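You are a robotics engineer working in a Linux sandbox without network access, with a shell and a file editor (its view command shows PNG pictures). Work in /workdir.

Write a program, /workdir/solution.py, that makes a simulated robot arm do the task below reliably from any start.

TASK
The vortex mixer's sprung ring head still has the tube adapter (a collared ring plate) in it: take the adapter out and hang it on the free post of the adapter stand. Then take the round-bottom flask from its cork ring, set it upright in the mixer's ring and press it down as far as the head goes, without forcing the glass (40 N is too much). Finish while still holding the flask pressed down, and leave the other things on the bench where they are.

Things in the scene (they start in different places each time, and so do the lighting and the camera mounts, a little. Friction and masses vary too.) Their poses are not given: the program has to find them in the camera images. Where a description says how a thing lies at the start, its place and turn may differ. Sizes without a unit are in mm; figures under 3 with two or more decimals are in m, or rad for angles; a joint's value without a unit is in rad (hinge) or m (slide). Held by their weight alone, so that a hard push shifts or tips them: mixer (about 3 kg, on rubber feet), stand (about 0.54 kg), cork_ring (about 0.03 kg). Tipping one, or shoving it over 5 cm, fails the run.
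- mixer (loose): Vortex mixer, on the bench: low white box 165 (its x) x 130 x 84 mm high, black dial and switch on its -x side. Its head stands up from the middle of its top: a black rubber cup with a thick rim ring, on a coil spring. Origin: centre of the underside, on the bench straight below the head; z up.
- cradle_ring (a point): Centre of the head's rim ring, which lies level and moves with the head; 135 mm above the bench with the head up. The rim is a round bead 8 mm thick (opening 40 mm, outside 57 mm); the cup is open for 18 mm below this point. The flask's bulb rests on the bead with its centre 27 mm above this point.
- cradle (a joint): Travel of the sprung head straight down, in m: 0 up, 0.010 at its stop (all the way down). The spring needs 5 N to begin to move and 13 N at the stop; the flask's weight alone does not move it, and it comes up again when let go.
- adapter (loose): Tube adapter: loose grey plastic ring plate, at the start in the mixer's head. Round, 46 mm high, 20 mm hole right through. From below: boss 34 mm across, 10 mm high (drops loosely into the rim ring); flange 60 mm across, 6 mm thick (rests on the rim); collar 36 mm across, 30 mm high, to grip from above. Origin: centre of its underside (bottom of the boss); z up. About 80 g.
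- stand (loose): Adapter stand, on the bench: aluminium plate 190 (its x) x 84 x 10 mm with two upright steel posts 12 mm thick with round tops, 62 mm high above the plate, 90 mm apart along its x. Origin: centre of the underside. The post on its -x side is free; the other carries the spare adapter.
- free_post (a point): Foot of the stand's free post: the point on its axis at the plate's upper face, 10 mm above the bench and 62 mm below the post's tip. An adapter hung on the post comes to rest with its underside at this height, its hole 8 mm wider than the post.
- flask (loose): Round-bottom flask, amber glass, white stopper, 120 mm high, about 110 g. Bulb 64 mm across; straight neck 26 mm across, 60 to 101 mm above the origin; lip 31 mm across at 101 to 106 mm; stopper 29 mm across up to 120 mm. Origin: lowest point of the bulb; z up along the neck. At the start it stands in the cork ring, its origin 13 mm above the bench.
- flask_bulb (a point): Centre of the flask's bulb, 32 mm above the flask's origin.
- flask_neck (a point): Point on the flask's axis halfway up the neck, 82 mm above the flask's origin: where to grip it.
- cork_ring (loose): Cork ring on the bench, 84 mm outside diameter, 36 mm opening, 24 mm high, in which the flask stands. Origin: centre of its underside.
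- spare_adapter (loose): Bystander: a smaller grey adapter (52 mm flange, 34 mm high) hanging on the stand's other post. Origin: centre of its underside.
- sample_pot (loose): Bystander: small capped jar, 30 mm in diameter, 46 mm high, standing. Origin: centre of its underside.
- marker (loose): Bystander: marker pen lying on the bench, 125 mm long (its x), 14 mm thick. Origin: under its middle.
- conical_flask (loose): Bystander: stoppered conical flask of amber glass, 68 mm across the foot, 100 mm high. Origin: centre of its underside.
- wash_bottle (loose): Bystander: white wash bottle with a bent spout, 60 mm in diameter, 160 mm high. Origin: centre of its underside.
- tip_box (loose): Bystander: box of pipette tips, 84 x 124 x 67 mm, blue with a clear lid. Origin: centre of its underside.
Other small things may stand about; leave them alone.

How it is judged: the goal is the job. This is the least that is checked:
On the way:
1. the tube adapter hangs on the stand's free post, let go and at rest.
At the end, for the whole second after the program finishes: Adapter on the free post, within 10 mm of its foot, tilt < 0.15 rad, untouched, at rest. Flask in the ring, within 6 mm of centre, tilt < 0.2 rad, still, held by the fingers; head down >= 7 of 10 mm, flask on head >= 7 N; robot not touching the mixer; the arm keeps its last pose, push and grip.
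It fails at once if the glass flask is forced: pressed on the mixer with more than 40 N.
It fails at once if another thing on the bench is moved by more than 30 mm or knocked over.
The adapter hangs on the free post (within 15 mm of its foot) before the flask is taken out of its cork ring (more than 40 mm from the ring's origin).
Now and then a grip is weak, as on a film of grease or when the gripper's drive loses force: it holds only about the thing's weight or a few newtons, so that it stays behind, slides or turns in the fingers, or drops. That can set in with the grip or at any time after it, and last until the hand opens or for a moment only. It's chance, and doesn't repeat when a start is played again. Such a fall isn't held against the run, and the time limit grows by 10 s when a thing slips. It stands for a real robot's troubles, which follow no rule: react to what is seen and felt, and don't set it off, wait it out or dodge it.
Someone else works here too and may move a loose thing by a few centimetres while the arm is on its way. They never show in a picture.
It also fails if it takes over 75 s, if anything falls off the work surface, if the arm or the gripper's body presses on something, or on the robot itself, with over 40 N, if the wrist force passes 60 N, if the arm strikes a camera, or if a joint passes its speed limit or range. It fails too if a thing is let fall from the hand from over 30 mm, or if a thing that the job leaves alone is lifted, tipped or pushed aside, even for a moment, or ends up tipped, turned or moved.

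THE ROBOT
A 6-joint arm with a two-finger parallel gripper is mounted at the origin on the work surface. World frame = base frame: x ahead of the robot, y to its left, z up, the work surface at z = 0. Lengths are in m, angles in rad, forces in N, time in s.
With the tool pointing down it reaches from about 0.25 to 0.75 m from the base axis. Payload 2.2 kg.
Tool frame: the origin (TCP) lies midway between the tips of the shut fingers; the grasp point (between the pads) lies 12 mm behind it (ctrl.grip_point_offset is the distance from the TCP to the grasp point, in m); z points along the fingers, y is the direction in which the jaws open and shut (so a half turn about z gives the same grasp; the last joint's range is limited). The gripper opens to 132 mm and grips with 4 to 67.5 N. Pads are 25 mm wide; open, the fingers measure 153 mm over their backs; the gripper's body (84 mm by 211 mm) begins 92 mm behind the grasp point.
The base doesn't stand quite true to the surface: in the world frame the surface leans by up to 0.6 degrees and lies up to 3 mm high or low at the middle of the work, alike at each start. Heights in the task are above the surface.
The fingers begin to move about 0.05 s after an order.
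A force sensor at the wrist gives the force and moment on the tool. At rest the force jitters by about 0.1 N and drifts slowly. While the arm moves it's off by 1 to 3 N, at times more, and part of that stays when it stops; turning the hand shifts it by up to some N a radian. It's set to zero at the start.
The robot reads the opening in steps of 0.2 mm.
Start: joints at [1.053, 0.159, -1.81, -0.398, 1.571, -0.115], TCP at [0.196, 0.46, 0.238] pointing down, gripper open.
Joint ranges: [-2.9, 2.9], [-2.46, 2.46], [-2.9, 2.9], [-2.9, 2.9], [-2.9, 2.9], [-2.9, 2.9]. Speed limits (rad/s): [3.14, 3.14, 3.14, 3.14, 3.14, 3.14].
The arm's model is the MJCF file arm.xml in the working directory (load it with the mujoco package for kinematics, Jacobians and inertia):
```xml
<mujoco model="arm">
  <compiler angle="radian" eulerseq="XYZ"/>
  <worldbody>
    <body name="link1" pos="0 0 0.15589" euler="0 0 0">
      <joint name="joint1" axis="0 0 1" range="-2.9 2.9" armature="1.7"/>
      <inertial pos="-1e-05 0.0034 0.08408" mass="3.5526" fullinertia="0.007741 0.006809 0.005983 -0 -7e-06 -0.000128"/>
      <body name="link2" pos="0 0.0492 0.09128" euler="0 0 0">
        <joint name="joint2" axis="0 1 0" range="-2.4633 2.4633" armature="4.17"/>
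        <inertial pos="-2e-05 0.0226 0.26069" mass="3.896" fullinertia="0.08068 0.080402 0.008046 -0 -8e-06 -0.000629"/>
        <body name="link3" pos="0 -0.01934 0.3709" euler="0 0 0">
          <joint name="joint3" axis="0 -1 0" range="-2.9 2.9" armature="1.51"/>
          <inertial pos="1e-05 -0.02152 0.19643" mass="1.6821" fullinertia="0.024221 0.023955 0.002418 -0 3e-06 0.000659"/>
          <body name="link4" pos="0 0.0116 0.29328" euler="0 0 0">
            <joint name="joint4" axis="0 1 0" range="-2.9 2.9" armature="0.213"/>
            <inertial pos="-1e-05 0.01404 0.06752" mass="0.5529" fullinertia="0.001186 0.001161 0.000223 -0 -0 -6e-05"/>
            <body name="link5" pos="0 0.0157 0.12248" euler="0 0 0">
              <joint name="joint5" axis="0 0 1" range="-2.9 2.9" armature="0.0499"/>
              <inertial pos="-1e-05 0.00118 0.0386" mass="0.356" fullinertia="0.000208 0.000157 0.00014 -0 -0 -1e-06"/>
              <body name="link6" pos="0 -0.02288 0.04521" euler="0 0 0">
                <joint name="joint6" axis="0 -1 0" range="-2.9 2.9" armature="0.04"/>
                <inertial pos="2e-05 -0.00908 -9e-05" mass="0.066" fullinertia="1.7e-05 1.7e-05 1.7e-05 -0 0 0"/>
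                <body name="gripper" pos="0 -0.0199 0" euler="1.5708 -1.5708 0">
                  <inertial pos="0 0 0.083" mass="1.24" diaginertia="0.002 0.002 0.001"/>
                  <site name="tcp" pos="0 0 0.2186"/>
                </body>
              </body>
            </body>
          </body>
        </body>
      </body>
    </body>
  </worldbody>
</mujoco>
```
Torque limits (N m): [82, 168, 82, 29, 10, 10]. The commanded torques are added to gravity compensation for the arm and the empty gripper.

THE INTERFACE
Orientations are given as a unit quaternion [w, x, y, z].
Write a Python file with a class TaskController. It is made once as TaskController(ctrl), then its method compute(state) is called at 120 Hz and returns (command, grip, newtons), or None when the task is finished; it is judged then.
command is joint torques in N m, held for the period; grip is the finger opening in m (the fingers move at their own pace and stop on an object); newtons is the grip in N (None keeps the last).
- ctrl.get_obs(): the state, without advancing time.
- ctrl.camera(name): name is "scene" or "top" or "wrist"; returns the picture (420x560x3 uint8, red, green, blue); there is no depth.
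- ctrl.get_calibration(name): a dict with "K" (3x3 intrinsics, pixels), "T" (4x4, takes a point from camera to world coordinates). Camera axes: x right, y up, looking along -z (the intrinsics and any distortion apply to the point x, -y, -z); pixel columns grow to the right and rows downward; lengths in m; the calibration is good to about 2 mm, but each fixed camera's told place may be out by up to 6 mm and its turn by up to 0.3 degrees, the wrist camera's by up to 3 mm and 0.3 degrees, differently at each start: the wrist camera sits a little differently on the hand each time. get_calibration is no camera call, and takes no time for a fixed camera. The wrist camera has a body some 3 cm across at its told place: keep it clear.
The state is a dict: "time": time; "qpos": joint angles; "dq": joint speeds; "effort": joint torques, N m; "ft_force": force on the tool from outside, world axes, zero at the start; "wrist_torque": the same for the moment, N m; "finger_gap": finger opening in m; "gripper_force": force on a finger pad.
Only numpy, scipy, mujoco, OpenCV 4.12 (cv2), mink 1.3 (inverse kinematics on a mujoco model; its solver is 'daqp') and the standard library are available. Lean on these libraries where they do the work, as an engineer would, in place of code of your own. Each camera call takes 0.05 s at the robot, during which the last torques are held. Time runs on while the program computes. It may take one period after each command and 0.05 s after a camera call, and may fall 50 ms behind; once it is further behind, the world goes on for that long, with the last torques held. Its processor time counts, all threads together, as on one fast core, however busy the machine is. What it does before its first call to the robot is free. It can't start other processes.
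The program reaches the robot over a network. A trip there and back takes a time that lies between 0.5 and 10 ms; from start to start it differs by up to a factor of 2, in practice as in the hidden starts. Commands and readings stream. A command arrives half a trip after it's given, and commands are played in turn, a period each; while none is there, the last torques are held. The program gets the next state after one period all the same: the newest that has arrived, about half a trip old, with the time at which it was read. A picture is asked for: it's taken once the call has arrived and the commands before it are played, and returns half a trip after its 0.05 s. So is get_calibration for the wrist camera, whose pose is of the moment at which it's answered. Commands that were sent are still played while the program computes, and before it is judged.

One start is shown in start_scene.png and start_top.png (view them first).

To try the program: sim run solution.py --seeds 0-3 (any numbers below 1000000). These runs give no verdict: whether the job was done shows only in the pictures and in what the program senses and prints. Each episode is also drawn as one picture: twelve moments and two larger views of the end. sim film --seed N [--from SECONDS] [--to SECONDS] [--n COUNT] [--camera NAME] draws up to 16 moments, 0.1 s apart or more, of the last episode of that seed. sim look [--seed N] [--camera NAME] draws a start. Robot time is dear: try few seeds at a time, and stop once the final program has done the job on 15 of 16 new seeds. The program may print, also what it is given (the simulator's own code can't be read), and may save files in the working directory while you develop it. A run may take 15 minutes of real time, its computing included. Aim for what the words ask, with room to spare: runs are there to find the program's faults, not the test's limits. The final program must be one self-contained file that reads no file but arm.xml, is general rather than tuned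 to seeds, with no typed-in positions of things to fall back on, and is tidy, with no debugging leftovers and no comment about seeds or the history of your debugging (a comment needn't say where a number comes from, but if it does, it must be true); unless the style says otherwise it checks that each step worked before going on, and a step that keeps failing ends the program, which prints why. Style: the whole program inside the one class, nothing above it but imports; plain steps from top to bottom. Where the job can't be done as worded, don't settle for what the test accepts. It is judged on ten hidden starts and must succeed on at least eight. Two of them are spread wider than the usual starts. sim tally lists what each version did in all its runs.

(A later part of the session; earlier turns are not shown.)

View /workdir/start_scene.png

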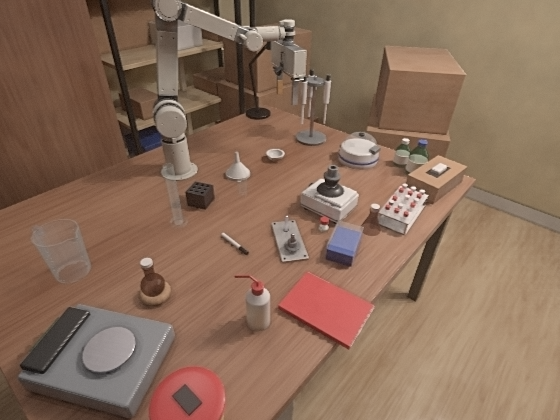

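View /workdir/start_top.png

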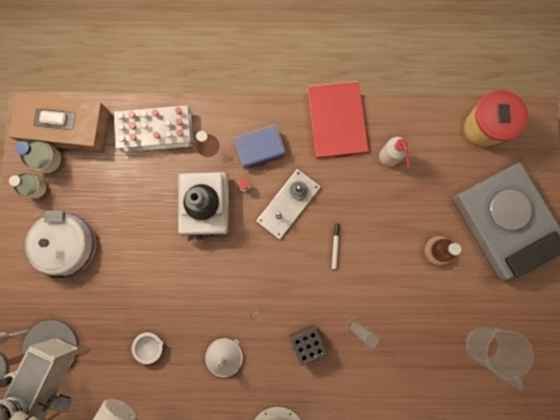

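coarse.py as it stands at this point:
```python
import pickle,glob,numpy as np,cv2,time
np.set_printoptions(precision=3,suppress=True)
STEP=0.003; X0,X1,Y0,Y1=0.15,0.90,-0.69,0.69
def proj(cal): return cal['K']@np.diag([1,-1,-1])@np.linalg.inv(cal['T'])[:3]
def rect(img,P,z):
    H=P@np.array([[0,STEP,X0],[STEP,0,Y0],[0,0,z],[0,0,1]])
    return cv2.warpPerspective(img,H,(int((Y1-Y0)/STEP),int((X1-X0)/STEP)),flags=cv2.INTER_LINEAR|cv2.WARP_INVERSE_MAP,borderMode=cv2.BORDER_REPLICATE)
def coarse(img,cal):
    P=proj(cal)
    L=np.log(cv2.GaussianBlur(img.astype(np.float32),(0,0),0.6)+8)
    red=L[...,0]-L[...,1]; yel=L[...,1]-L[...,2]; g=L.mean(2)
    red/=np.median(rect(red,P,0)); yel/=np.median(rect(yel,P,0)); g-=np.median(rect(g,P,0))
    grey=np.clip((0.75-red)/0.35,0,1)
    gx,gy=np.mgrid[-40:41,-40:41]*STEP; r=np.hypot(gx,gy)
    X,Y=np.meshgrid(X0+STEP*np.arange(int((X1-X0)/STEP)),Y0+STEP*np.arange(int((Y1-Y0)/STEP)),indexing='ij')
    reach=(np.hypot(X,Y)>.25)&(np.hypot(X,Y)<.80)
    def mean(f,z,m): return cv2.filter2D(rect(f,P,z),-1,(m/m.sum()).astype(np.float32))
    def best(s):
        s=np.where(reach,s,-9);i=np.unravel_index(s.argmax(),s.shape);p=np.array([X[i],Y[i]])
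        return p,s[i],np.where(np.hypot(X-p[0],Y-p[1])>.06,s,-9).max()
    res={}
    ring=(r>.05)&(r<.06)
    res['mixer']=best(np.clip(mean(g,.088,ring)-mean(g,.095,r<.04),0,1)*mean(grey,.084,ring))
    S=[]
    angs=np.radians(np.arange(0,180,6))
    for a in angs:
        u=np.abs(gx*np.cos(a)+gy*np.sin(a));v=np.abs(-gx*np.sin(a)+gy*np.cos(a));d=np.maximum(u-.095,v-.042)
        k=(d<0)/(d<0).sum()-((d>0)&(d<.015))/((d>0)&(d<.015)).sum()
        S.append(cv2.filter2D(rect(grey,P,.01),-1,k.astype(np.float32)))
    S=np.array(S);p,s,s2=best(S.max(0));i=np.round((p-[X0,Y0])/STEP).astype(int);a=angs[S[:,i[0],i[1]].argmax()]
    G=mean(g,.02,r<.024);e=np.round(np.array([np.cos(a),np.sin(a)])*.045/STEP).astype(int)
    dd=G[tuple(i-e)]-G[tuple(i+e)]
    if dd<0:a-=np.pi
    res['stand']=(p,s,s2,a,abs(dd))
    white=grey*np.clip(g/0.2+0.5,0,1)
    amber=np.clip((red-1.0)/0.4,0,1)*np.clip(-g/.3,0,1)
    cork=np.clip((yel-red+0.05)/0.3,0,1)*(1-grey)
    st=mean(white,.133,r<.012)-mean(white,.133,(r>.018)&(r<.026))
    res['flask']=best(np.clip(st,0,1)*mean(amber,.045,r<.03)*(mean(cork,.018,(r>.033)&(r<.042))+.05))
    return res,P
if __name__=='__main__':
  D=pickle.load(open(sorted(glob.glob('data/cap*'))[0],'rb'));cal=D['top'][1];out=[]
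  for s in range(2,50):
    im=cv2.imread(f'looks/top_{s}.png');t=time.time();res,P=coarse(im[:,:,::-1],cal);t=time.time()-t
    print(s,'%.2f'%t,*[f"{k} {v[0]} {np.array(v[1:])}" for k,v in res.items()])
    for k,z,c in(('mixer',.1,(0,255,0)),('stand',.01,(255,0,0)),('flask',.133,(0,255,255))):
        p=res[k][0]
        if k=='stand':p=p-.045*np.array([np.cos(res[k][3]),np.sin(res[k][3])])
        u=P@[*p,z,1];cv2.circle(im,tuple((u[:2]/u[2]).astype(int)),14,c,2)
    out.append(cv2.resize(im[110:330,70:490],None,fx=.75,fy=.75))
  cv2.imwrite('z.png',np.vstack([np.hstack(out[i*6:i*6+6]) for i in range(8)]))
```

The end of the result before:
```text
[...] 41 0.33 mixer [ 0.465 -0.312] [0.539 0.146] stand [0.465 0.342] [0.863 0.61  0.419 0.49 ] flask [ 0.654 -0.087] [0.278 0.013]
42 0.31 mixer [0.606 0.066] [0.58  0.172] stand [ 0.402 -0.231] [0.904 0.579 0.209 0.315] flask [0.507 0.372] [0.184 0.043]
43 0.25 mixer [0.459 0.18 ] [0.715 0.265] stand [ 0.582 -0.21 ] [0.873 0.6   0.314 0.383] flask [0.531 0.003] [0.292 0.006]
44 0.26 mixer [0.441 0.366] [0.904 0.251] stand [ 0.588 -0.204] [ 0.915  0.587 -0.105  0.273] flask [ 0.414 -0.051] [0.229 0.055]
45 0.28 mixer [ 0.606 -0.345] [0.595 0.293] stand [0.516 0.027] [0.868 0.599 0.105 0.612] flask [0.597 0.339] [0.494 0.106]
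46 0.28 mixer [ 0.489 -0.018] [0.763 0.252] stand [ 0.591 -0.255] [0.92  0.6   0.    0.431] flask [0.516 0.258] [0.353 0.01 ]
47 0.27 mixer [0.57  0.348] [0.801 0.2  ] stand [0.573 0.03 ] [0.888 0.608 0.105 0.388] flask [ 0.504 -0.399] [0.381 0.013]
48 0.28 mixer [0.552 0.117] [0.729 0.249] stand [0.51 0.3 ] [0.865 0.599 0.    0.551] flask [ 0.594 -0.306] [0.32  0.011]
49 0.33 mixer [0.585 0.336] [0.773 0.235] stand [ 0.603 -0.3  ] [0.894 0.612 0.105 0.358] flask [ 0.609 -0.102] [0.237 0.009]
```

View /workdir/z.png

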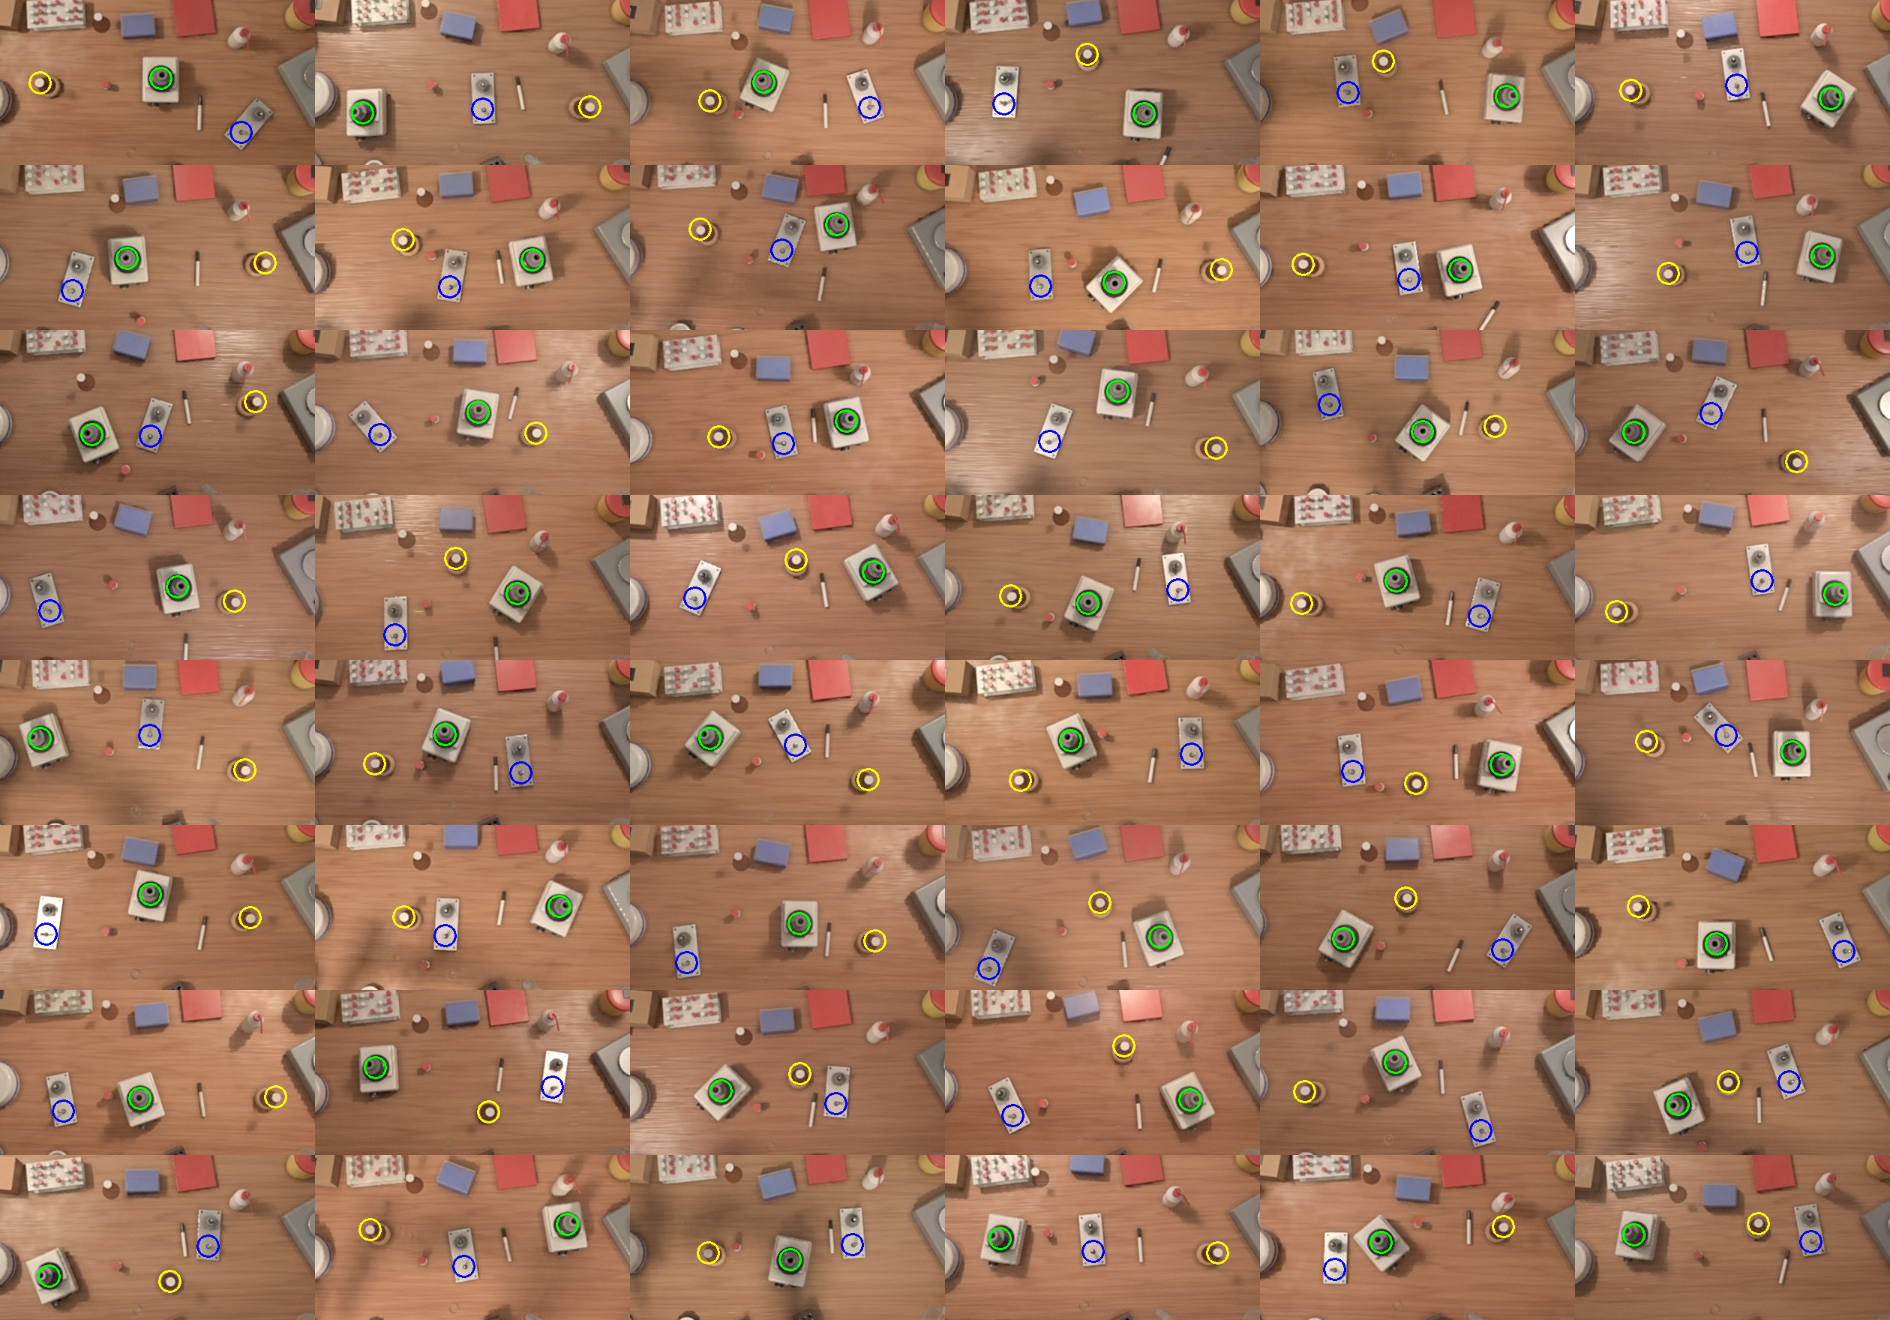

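```bash
cd /workdir; python - <<'E'
src=open('coarse.py').read().split("if __name__")[0]
open('explore.py','w').write(src+'''
import mujoco, mink
from scipy.spatial.transform import Rotation as Rot
class TaskController:
    DT=1/120
    def __init__(s,ctrl):
        s.ctrl=ctrl; s.model=mujoco.MjModel.from_xml_path('arm.xml'); s.data=mujoco.MjData(s.model)
        s.ik=mink.Configuration(s.model); s.task=mink.FrameTask('tcp','site',1.0,0.3)
        s.gen=s.run(); s.qr=None; s.log=[]; s.shots=[]; s.grip=0.08; s.N=20
    def down(s,yaw):
        c,n=np.cos(yaw),np.sin(yaw); return np.array([[c,n,0],[n,-c,0],[0,0,-1.]])
    def compute(s,st):
        s.st=st; d=s.data; d.qpos[:]=st['qpos']; d.qvel[:]=st['dq']; mujoco.mj_forward(s.model,d)
        s.p=d.site_xpos[0].copy(); s.R=d.site_xmat[0].reshape(3,3).copy()
        if s.qr is None:
            s.qr=st['qpos'].copy(); s.vr=np.zeros(6); s.pr=s.p.copy(); s.yaw=np.arctan2(s.R[1,0],s.R[0,0]); s.I=np.zeros(6); s.ik.update(s.qr); s.first=True
        try: next(s.gen)
        except StopIteration:
            pickle.dump((s.log,s.shots),open('/workdir/data/ex_%d.pkl'%time.time_ns(),'wb')); return None
        s.task.set_target(mink.SE3.from_rotation_and_translation(mink.SO3.from_matrix(s.down(s.yaw)),s.pr))
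        v=mink.solve_ik(s.ik,[s.task],s.DT,'daqp',1e-6); s.ik.integrate_inplace(v,s.DT)
        a=np.clip((v-s.vr)/s.DT,-15,15); 
        e=s.qr-s.vr*s.DT-st['qpos']; de=s.vr-st['dq']
        s.qr=s.ik.q.copy(); s.vr=v
        KP=np.array([1400,2600,1300,250,90,40.]);KD=np.array([85,170,75,11,3.2,1.6])
        s.I+=KP*e*s.DT*5
        tau=np.zeros(6); mujoco.mj_mulM(s.model,d,tau,a)
        ff=tau.copy()
        tau+=KP*e+KD*de+s.I
        s.log.append(np.r_[st['time'],st['qpos'],s.qr,v,tau,ff,s.p,s.pr,st['ft_force'],st['finger_gap'],st['gripper_force'],s.I])
        return tau,s.grip,s.N
    def move(s,p,yaw,T):
        a=np.r_[np.hypot(*s.pr[:2]),np.arctan2(s.pr[1],s.pr[0]),s.pr[2],s.yaw]; b=np.r_[np.hypot(*p[:2]),np.arctan2(p[1],p[0]),p[2],yaw]
        n=int(T/s.DT)
        for i in range(1,n+1):
            u=i/n; c=a+(b-a)*u**3*(10-15*u+6*u*u); s.pr=np.array([c[0]*np.cos(c[1]),c[0]*np.sin(c[1]),c[2]]); s.yaw=c[3]; yield
    def wait(s,T):
        for i in range(int(T/s.DT)): yield
    def shot(s,tag,cam='wrist'):
        yield from s.wait(.25)
        im=s.ctrl.camera(cam); cal=s.ctrl.get_calibration(cam); s.shots.append((tag,im,cal,s.p,s.R,s.st)); yield
    def run(s):
        yield from s.shot('top','top'); yield from s.shot('scene','scene')
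        res,P=coarse(s.shots[0][1],s.shots[0][2]); print(res)
        yield from s.wait(.1)
        yield from s.move(s.pr+[0,-.03,.06],s.yaw,.7)
        m=res['mixer'][0]; th=np.arctan2(m[1],m[0])
        yield from s.move(np.r_[m,.27],th,1.5); yield from s.shot('mixer')
        for dy in(-.8,.8,0):
            yield from s.move(np.r_[m,.215],th+dy,1.); yield from s.shot('mixer')
        yield from s.move(np.r_[m,.27],th,.6)
        m=res['stand'][0]; a=res['stand'][3]; e=np.array([np.cos(a),np.sin(a)]); m=m-.045*e
        yield from s.move(np.r_[m,.27],a,1.4); yield from s.shot('stand')
        yield from s.move(np.r_[m-.05*e,.13],a,1.); yield from s.shot('stand')
        yield from s.move(np.r_[m,.13],a,.6); yield from s.shot('stand')
        yield from s.move(np.r_[m,.27],a,.8)
        m=res['flask'][0]; th=np.arctan2(m[1],m[0])
        yield from s.move(np.r_[m,.27],th,1.5); yield from s.shot('flask')
        yield from s.move(np.r_[m,.15],th,1.); yield from s.shot('flask'); yield from s.shot('scene','scene')
''')
E
sim run explore.py --seeds 0
cat > t2.py <<'E'
import pickle,glob,numpy as np,cv2
np.set_printoptions(precision=4,suppress=True,linewidth=200)
log,sh=pickle.load(open(sorted(glob.glob('data/ex*'))[-1],'rb'));L=np.array(log)
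ims=[s[1][...,::-1] for s in sh]
cv2.imwrite('z.png',np.vstack([np.hstack(ims[i*3:i*3+3]) for i in range(4)]))
def plot(L,groups,fn='p.png',W=1800,H=220):
    out=[]
    for name,Y in groups:
        Y=Y.reshape(len(Y),-1);im=np.full((H,W,3),255,np.uint8);lo,hi=Y.min(),Y.max();t=(L-L[0])/(L[-1]-L[0])*(W-1)
        for k in range(int(L[0])+1,int(L[-1])+1):
            x=int((k-L[0])/(L[-1]-L[0])*(W-1));cv2.line(im,(x,0),(x,H),(225,225,225));cv2.putText(im,str(k),(x,H-3),0,.35,(0,0,0))
        y0=int((hi)/(hi-lo+1e-12)*(H-1));cv2.line(im,(0,y0),(W,y0),(180,180,180))
        for j in range(Y.shape[1]):
            cv2.polylines(im,[np.c_[t,(hi-Y[:,j])/(hi-lo+1e-12)*(H-1)].astype(np.int32)],False,[(0,0,255),(0,160,0),(255,0,0),(0,170,170),(200,0,200),(0,0,0)][j])
        cv2.putText(im,f'{name} {lo:.4g}..{hi:.4g}',(5,15),0,.5,(0,0,0));cv2.line(im,(0,H-1),(W,H-1),(0,0,0));out.append(im)
    cv2.imwrite(fn,np.vstack(out))
if __name__=='__main__':
  plot(L[:,0],[('err',(L[:,31:34]-L[:,34:37])*1e3),('qerr',L[:,7:13]-2*L[:,13:19]/120-L[:,1:7]),('v',L[:,13:19]),('fb123',(L[:,19:25]-L[:,25:31])[:,:3]),('fb456',(L[:,19:25]-L[:,25:31])[:,3:]),('F',L[:,37:40]),('dt',np.diff(L[:,0],prepend=0))])
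  for j in range(6):
    v=L[:,13+j];f=L[:,19+j]-L[:,25+j];m=abs(v)>.03
    if m.sum()>10:print(j,np.linalg.lstsq(np.c_[np.sign(v),v,np.ones_like(v),L[:,25+j]][m],f[m],rcond=None)[0])
  for s in sh: print(s[0],s[3],s[5]['ft_force'])
E
python t2.py
```

View /workdir/z.png

View /workdir/p.png

```text
seed 0: ran (17.51 s, 0.28 s of it while the program computed)
  peaks (forces smoothed over 0.04 s; joint_speed as a share of its limit): {'wrist_N': 3.28, 'joint_speed': 0.97}
  printed:
    {'mixer': (array([ 0.429, -0.315]), np.float32(0.6332563), np.float32(0.25487208)), 'stand': (array([ 0.582, -0.081]), np.float32(0.89025337), np.float32(0.6170772), np.float64(-0.2094395102393194), np.float32(0.4508806)), 'flask': (array([0.549, 0.39 ]), np.float32(0.31219438), np.float32(0.013731526))}
seed 0 drawn, picture: /workdir/pics/film_3_0.png
1 run
0 [ 5.2522  6.6343  0.0745 -0.0364]
1 [10.7181 13.9916 -0.2071 -0.0524]
2 [ 5.0296  4.2305  0.0224 -0.0317]
3 [ 1.3583  1.3343  0.0617 -0.3749]
5 [ 0.5314  0.5701 -0.0431 -0.1779]
top [0.1957 0.4594 0.2376] [-0.2766 -0.3418 -0.6925]
scene [0.1958 0.4597 0.2377] [-0.4806 -0.0412 -0.3209]
mixer [ 0.4278 -0.3166  0.2699] [ 0.7098 -1.2774 -0.2792]
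mixer [ 0.429  -0.3151  0.2148] [ 0.007  -1.9134 -0.1543]
mixer [ 0.429  -0.315   0.2148] [ 0.5199 -0.5059 -0.0589]
mixer [ 0.4292 -0.3147  0.2148] [ 0.7237 -1.4803 -0.0762]
stand [ 0.5381 -0.071   0.27  ] [ 0.8256 -0.843  -0.3513]
stand [ 0.4889 -0.0612  0.1295] [ 0.7055 -0.8211 -0.0157]
stand [ 0.5382 -0.0721  0.1298] [ 1.0392 -0.8391 -0.147 ]
flask [0.5485 0.391  0.2698] [ 0.2266 -0.2896  0.0511]
flask [0.549  0.39   0.1495] [ 0.5299 -0.1056 -0.3283]
scene [0.5489 0.39   0.1495] [ 0.4857 -0.3074 -0.1988]
```

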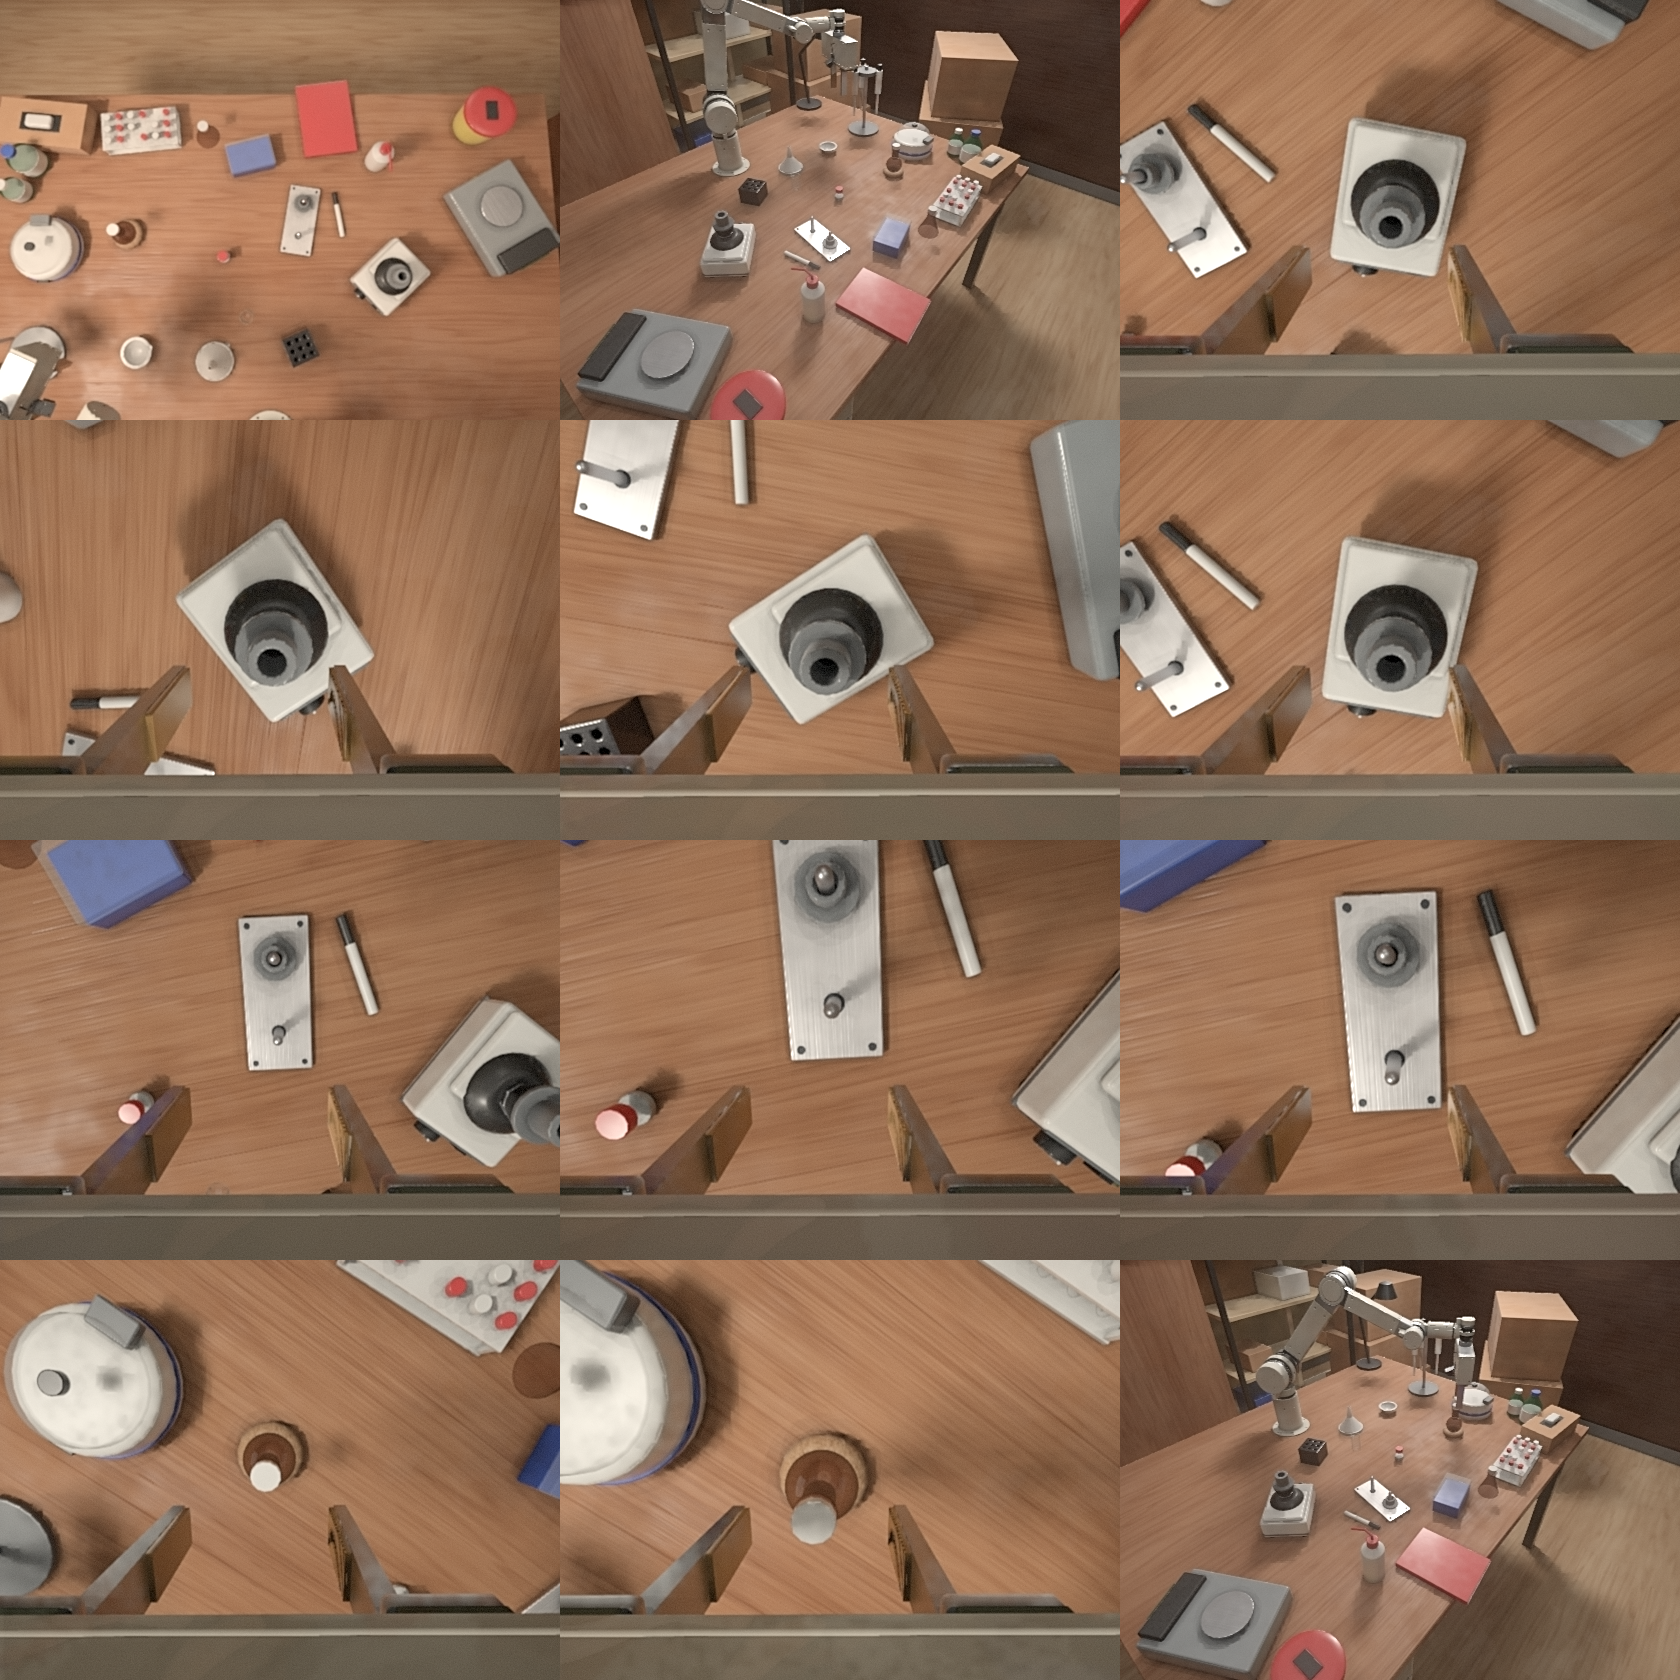

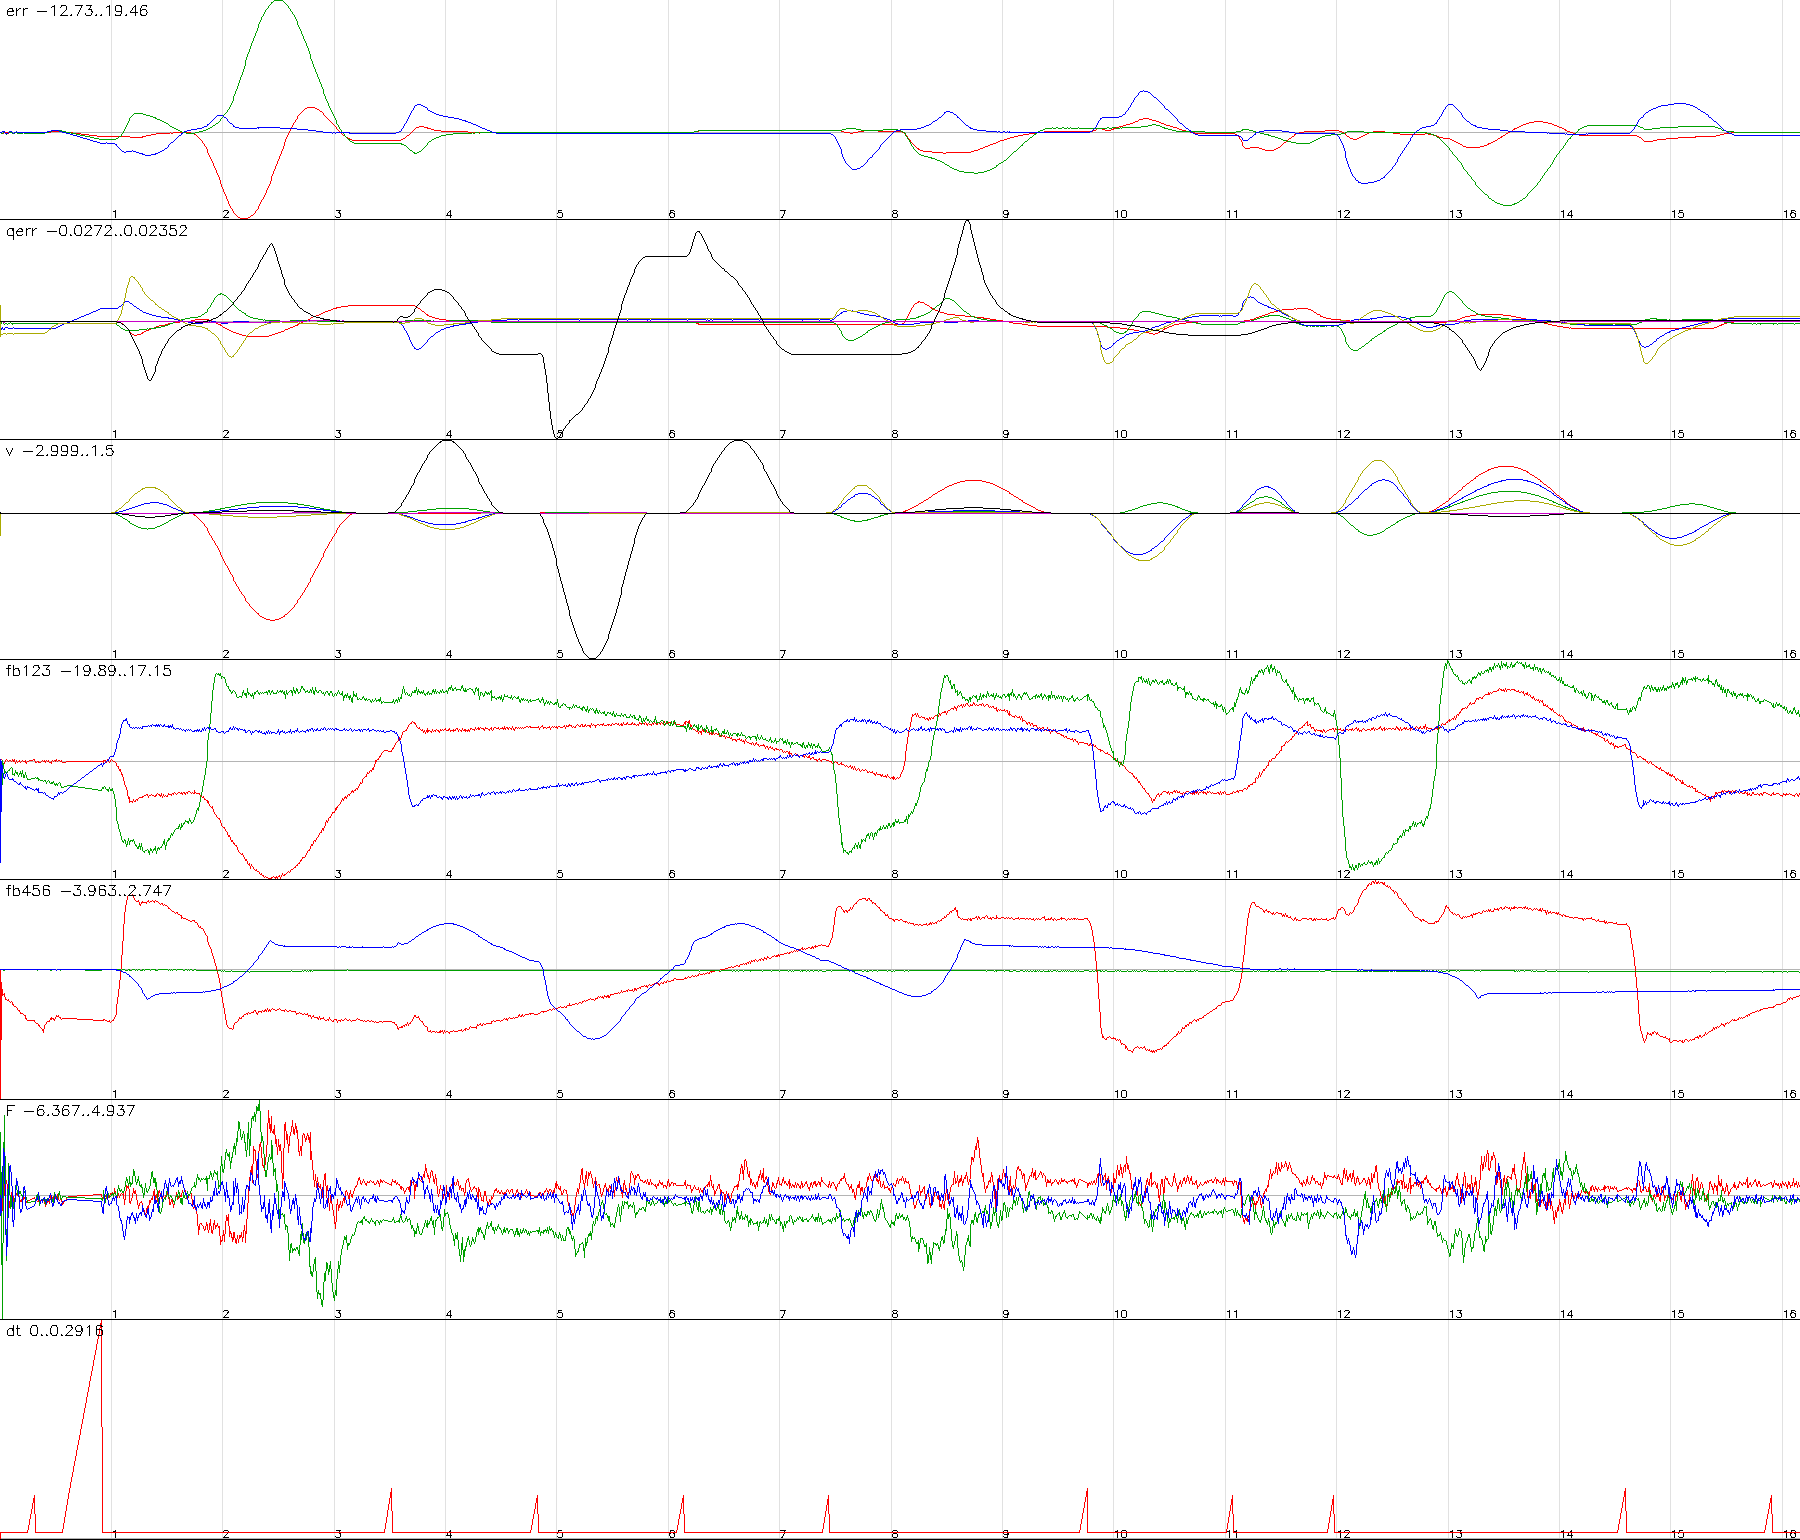

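```bash
cd /workdir; cat > t3.py <<'E'
import pickle,glob,numpy as np,cv2
from coarse import proj
log,sh=pickle.load(open(sorted(glob.glob('data/ex*'))[-1],'rb'))
def rect(s,c,z,half,step=.00025):
    n=int(2*half/step);H=proj(s[2])@np.array([[0,-step,c[0]+half],[-step,0,c[1]+half],[0,0,z],[0,0,1]])
    im=cv2.warpPerspective(s[1][...,::-1],H,(n,n),flags=cv2.INTER_CUBIC|cv2.WARP_INVERSE_MAP)
    for k in range(0,n,int(.01/step)): cv2.line(im,(k,0),(k,8),(0,255,0));cv2.line(im,(0,k),(8,k),(0,255,0))
    return im
a=[rect(sh[i],(.429,-.315),.175,.07) for i in(2,3,5)]
b=[rect(sh[8],(.538,-.072),.01,.07),rect(sh[8],(.63,-.09),.01,.07),rect(sh[10],(.549,.39),.133,.07)]
cv2.imwrite('z.png',np.vstack([np.hstack(a),np.hstack(b)]))
E
python t3.py
```

View /workdir/z.png

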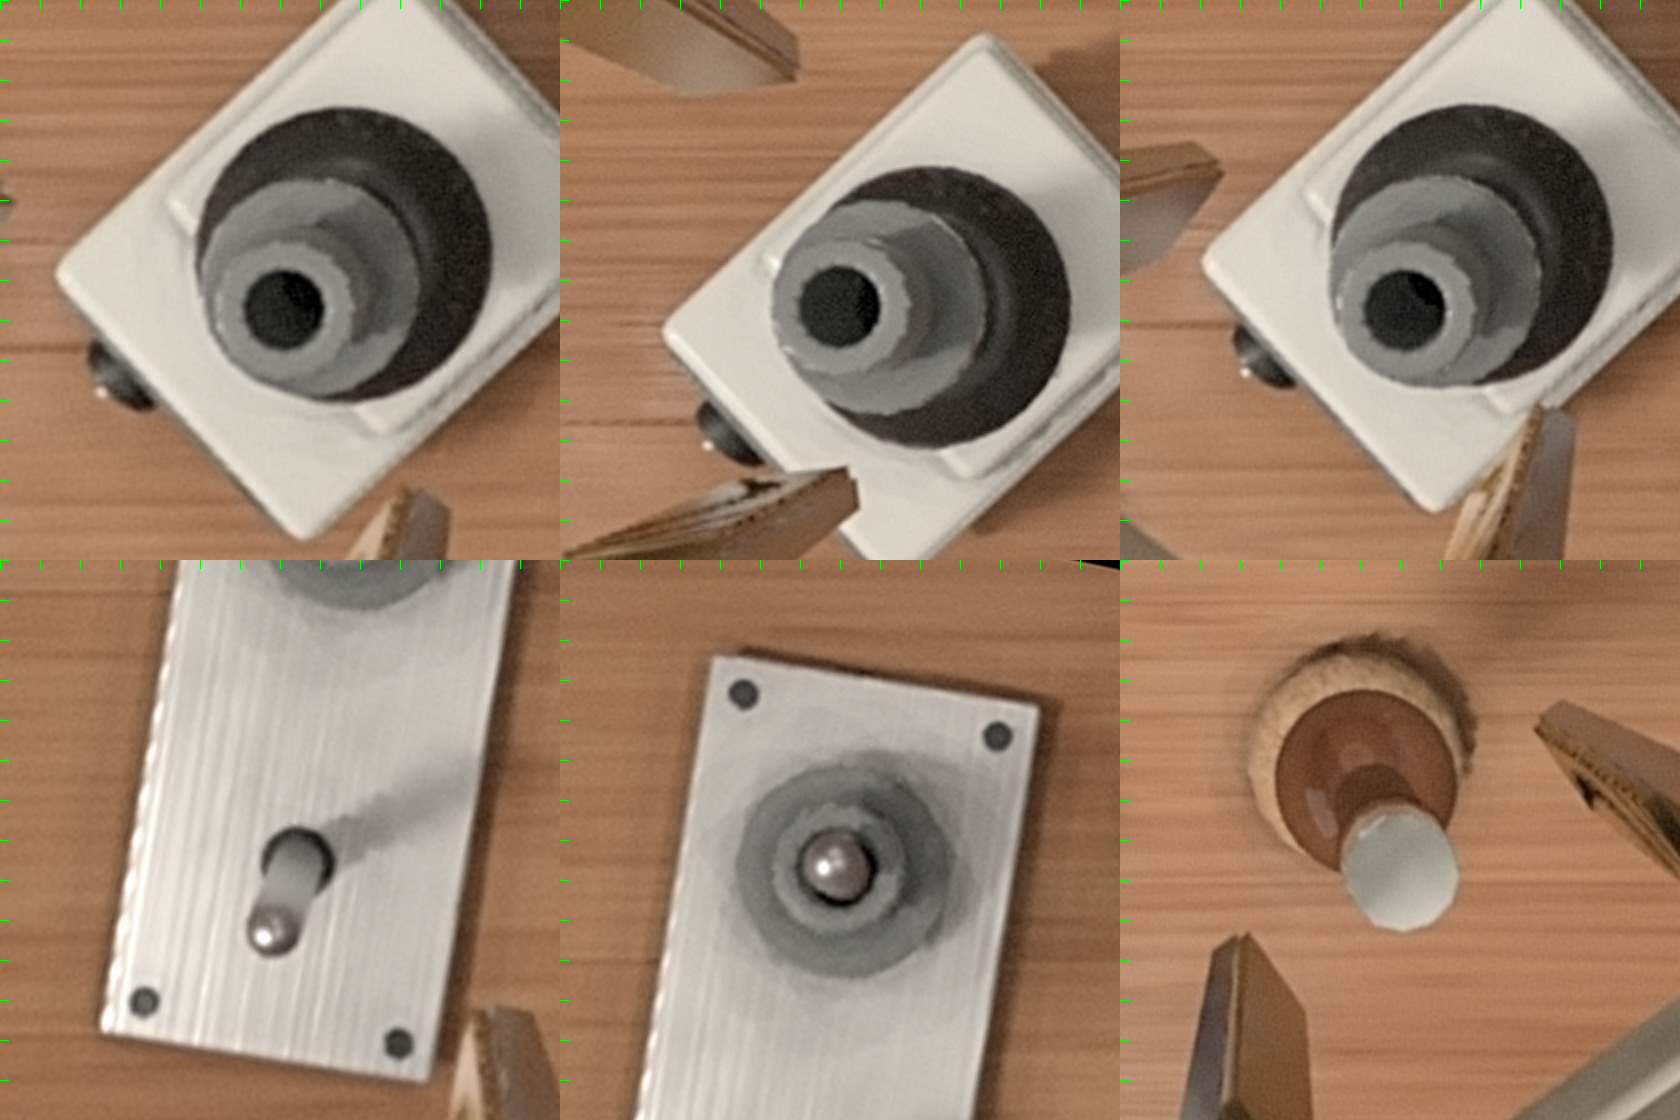

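```bash
cd /workdir; cat > fit.py <<'E'
import numpy as np,cv2,pickle,glob,time
from scipy.optimize import least_squares
from scipy.spatial.transform import Rotation as Rot
from coarse import proj
np.set_printoptions(precision=4,suppress=True,linewidth=200)
def circle(r,z,cue,n=40,x=0,y=0):
    a=np.arange(n)*2*np.pi/n;c,s=np.cos(a),np.sin(a)
    return np.c_[x+r*c,y+r*s,0*a+z,-s,c,0*a,np.tile(cue,(n,1))]
def line(a,b,cue,n):
    a,b=np.array(a),np.array(b);t=(b-a)/np.linalg.norm(b-a)
    return np.c_[a+np.outer((np.arange(n)+.5)/n,b-a),np.tile(t,(n,1)),np.tile(cue,(n,1))]
DARK,GREY,ANY=(1,0,0),(0,1,0),(0,0,1)
def look(s):
    im=s[1].astype(np.float32);lum=im.mean(2);lum/=np.median(lum)
    red=(im[...,0]-im[...,2])/(im[...,0]+im[...,2]+20)*2
    return np.dstack([lum,red]),proj(s[2])
def pix(P,X):
    u=X@P[:,:3].T+P[:,3];return u[...,:2]/u[...,2:]
def refine(F,P,make,x0,it=(4,2.5,2)):
    G=cv2.GaussianBlur(F,(0,0),.8);x=np.array(x0,float)
    for w in it:
        m=make(x);u=pix(P,m[:,:3]);t=pix(P,m[:,:3]+1e-4*m[:,3:6])-u;t/=np.linalg.norm(t,axis=1)[:,None];n=np.c_[-t[:,1],t[:,0]]
        o=np.arange(-w-.5,w+.51,.25);S=(u[:,None]+o[:,None]*n[:,None]).astype(np.float32)
        v=cv2.remap(G,S,None,cv2.INTER_CUBIC);d=v[:,4:]-v[:,:-4];o=o[2:-2]
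        e=d[...,0]*m[:,6:7]+d[...,1]*m[:,7:8]+np.abs(d).sum(2)*m[:,8:9]
        k=e.argmax(1);st=e.max(1);ok=(k>0)&(k<len(o)-1)&(st>.03);tgt=u+o[k][:,None]*n
        r=least_squares(lambda x:((pix(P,make(x)[:,:3])-tgt)*n).sum(1)[ok],x,loss='cauchy',f_scale=.5,x_scale='jac');x=r.x
    return x,(np.abs(r.fun)<1).sum()/len(m),np.median(abs(r.fun))
def place(m,p,yaw=0):
    R=Rot.from_rotvec([0,0,yaw]).as_matrix();return np.c_[m[:,:3]@R.T+p,m[:,3:6]@R.T,m[:,6:]]
def tri(rays):
    A=sum(np.eye(3)-np.outer(d,d) for o,d in rays);return np.linalg.solve(A,sum((np.eye(3)-np.outer(d,d))@o for o,d in rays))
def ray(s,p):
    o=s[2]['T'][:3,3];d=p-o;return o,d/np.linalg.norm(d)
if __name__=='__main__':
  log,sh=pickle.load(open(sorted(glob.glob('data/ex*'))[0],'rb'))
  for s in sh[2:11]:
    T=np.eye(4);T[:3,:3]=s[4];T[:3,3]=s[3];C=np.linalg.inv(T)@s[2]['T'];print(C[:3,3],Rot.from_matrix(C[:3,:3]).as_rotvec())
  for name,mk,x0,z in[('hole',lambda x,z:circle(x[2],z,DARK,40,x[0],x[1]),[.4225,-.316,.01],.175),('collar',lambda x,z:circle(x[2],z,ANY,40,x[0],x[1]),[.4225,-.316,.018],.175),('flange',lambda x,z:circle(x[2],z,ANY,40,x[0],x[1]),[.4225,-.316,.03],.145),('base',lambda x,z:circle(x[2],z,DARK,60,x[0],x[1]),[.4225,-.316,.047],.088)]:
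    rays=[]
    for s in sh[2:6]:
        x,q,r=refine(*look(s),lambda x:mk(x,z),x0,(6,4,2));print(name,x,q,r);rays.append(ray(s,np.r_[x[:2],z]))
    print('  tri',tri(rays))
  C=[(-.05,-.042,0),(.14,-.042,0),(.14,.042,0),(-.05,.042,0)]
  plate=np.vstack([line(C[i],C[(i+1)%4],GREY,(30,14)[i%2]) for i in range(4)])
  scr=np.vstack([circle(.0035,0,DARK,10,.045+a*.085,b*.032) for a in(-1,1) for b in(-1,1)])
  for m in plate,scr,circle(.009,0.001,DARK,20):
    rays=[]
    for s in sh[6:9]:
        x,q,r=refine(*look(s),lambda x:place(m,[x[0],x[1],.01],x[2]),[.532,-.076,-.16],(6,4,2));print('stand',x,q,r);rays.append(ray(s,np.r_[x[:2],.01]))
    print('  tri',tri(rays))
  rays=[]
  for s in sh[9:11]:
        x,q,r=refine(*look(s),lambda x:circle(x[2],.133,GREY,40,x[0],x[1]),[.542,.39,.0145],(6,4,2));print('stop',x,q,r);rays.append(ray(s,np.r_[x[:2],.133]))
  print(tri(rays))
E
python fit.py
```

```text
[ 0.077   0.0173 -0.1977] [2.0927 2.0902 0.2563]
[ 0.0769  0.0173 -0.1977] [2.0927 2.0901 0.2564]
[ 0.0769  0.0173 -0.1977] [2.0927 2.0902 0.2563]
[ 0.077   0.0173 -0.1977] [2.0927 2.0902 0.2563]
[ 0.077   0.0173 -0.1976] [2.0927 2.0901 0.2564]
[ 0.0769  0.0173 -0.1977] [2.0927 2.0902 0.2564]
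[ 0.0769  0.0172 -0.1976] [2.0929 2.0899 0.2564]
[ 0.077   0.0174 -0.1977] [2.0927 2.0902 0.2564]
[ 0.0769  0.0173 -0.1976] [2.0927 2.0902 0.2564]
hole [ 0.4216 -0.3159  0.01  ] 1.0 0.06119023251105789
hole [ 0.4224 -0.3147  0.0102] 1.0 0.20077811141737925
hole [ 0.4217 -0.3178  0.0101] 0.9 0.24455579789271412
hole [ 0.4215 -0.316   0.0102] 1.0 0.13824951765330085
  tri [ 0.4228 -0.3171  0.1801]
collar [ 0.4206 -0.3155  0.0179] 0.725 0.48311461606742007
collar [ 0.4224 -0.3147  0.017 ] 0.75 0.5469934383655921
collar [ 0.4218 -0.3173  0.0173] 0.775 0.3030197636964908
collar [ 0.4215 -0.3162  0.0171] 0.8 0.4682963757414392
  tri [ 0.4224 -0.3168  0.1794]
flange [ 0.4221 -0.3167  0.0301] 0.925 0.23908588307506723
flange [ 0.4225 -0.3159  0.03  ] 0.95 0.2378862311124339
flange [ 0.4225 -0.318   0.0303] 0.9 0.2806335713526946
flange [ 0.422  -0.317   0.0301] 0.9 0.22917487930161762
  tri [ 0.4228 -0.3174  0.1481]
base [ 0.4222 -0.3173  0.048 ] 0.9 0.20031780288002277
base [ 0.4226 -0.3166  0.048 ] 0.8166666666666667 0.17268016668570715
base [ 0.4225 -0.3184  0.0482] 0.8166666666666667 0.2409176549919372
base [ 0.4222 -0.3176  0.048 ] 0.8166666666666667 0.20114082264223537
  tri [ 0.4229 -0.318   0.0916]
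stand [ 0.5326 -0.076  -0.1639] 1.0 0.26940300898966485
stand [ 0.5327 -0.0764 -0.1642] 0.7954545454545454 0.020452350443020524
stand [ 0.5327 -0.0763 -0.1644] 0.9886363636363636 0.21457945331766531
  tri [ 0.5326 -0.0762  0.0098]
stand [ 0.5325 -0.076  -0.1629] 1.0 0.22470789632699134
stand [ 0.5325 -0.0763 -0.1625] 0.725 0.2802725017402615
stand [ 0.5326 -0.0764 -0.1629] 0.875 0.2962848679437461
  tri [ 0.5324 -0.0762  0.009 ]
stand [ 0.532  -0.076  -0.1597] 0.8 0.24999999999889586
stand [   0.5327   -0.0764 9324.0871] 0.75 0.21354840906615233
stand [   0.5326   -0.0764 9726.2109] 0.75 0.2499999999999888
  tri [ 0.5325 -0.0763  0.0104]
stop [0.5414 0.3905 0.0155] 1.0 0.2861577941291602
stop [0.5422 0.3901 0.0155] 0.475 0.6866092033681179
[0.5405 0.3898 0.1286]
```

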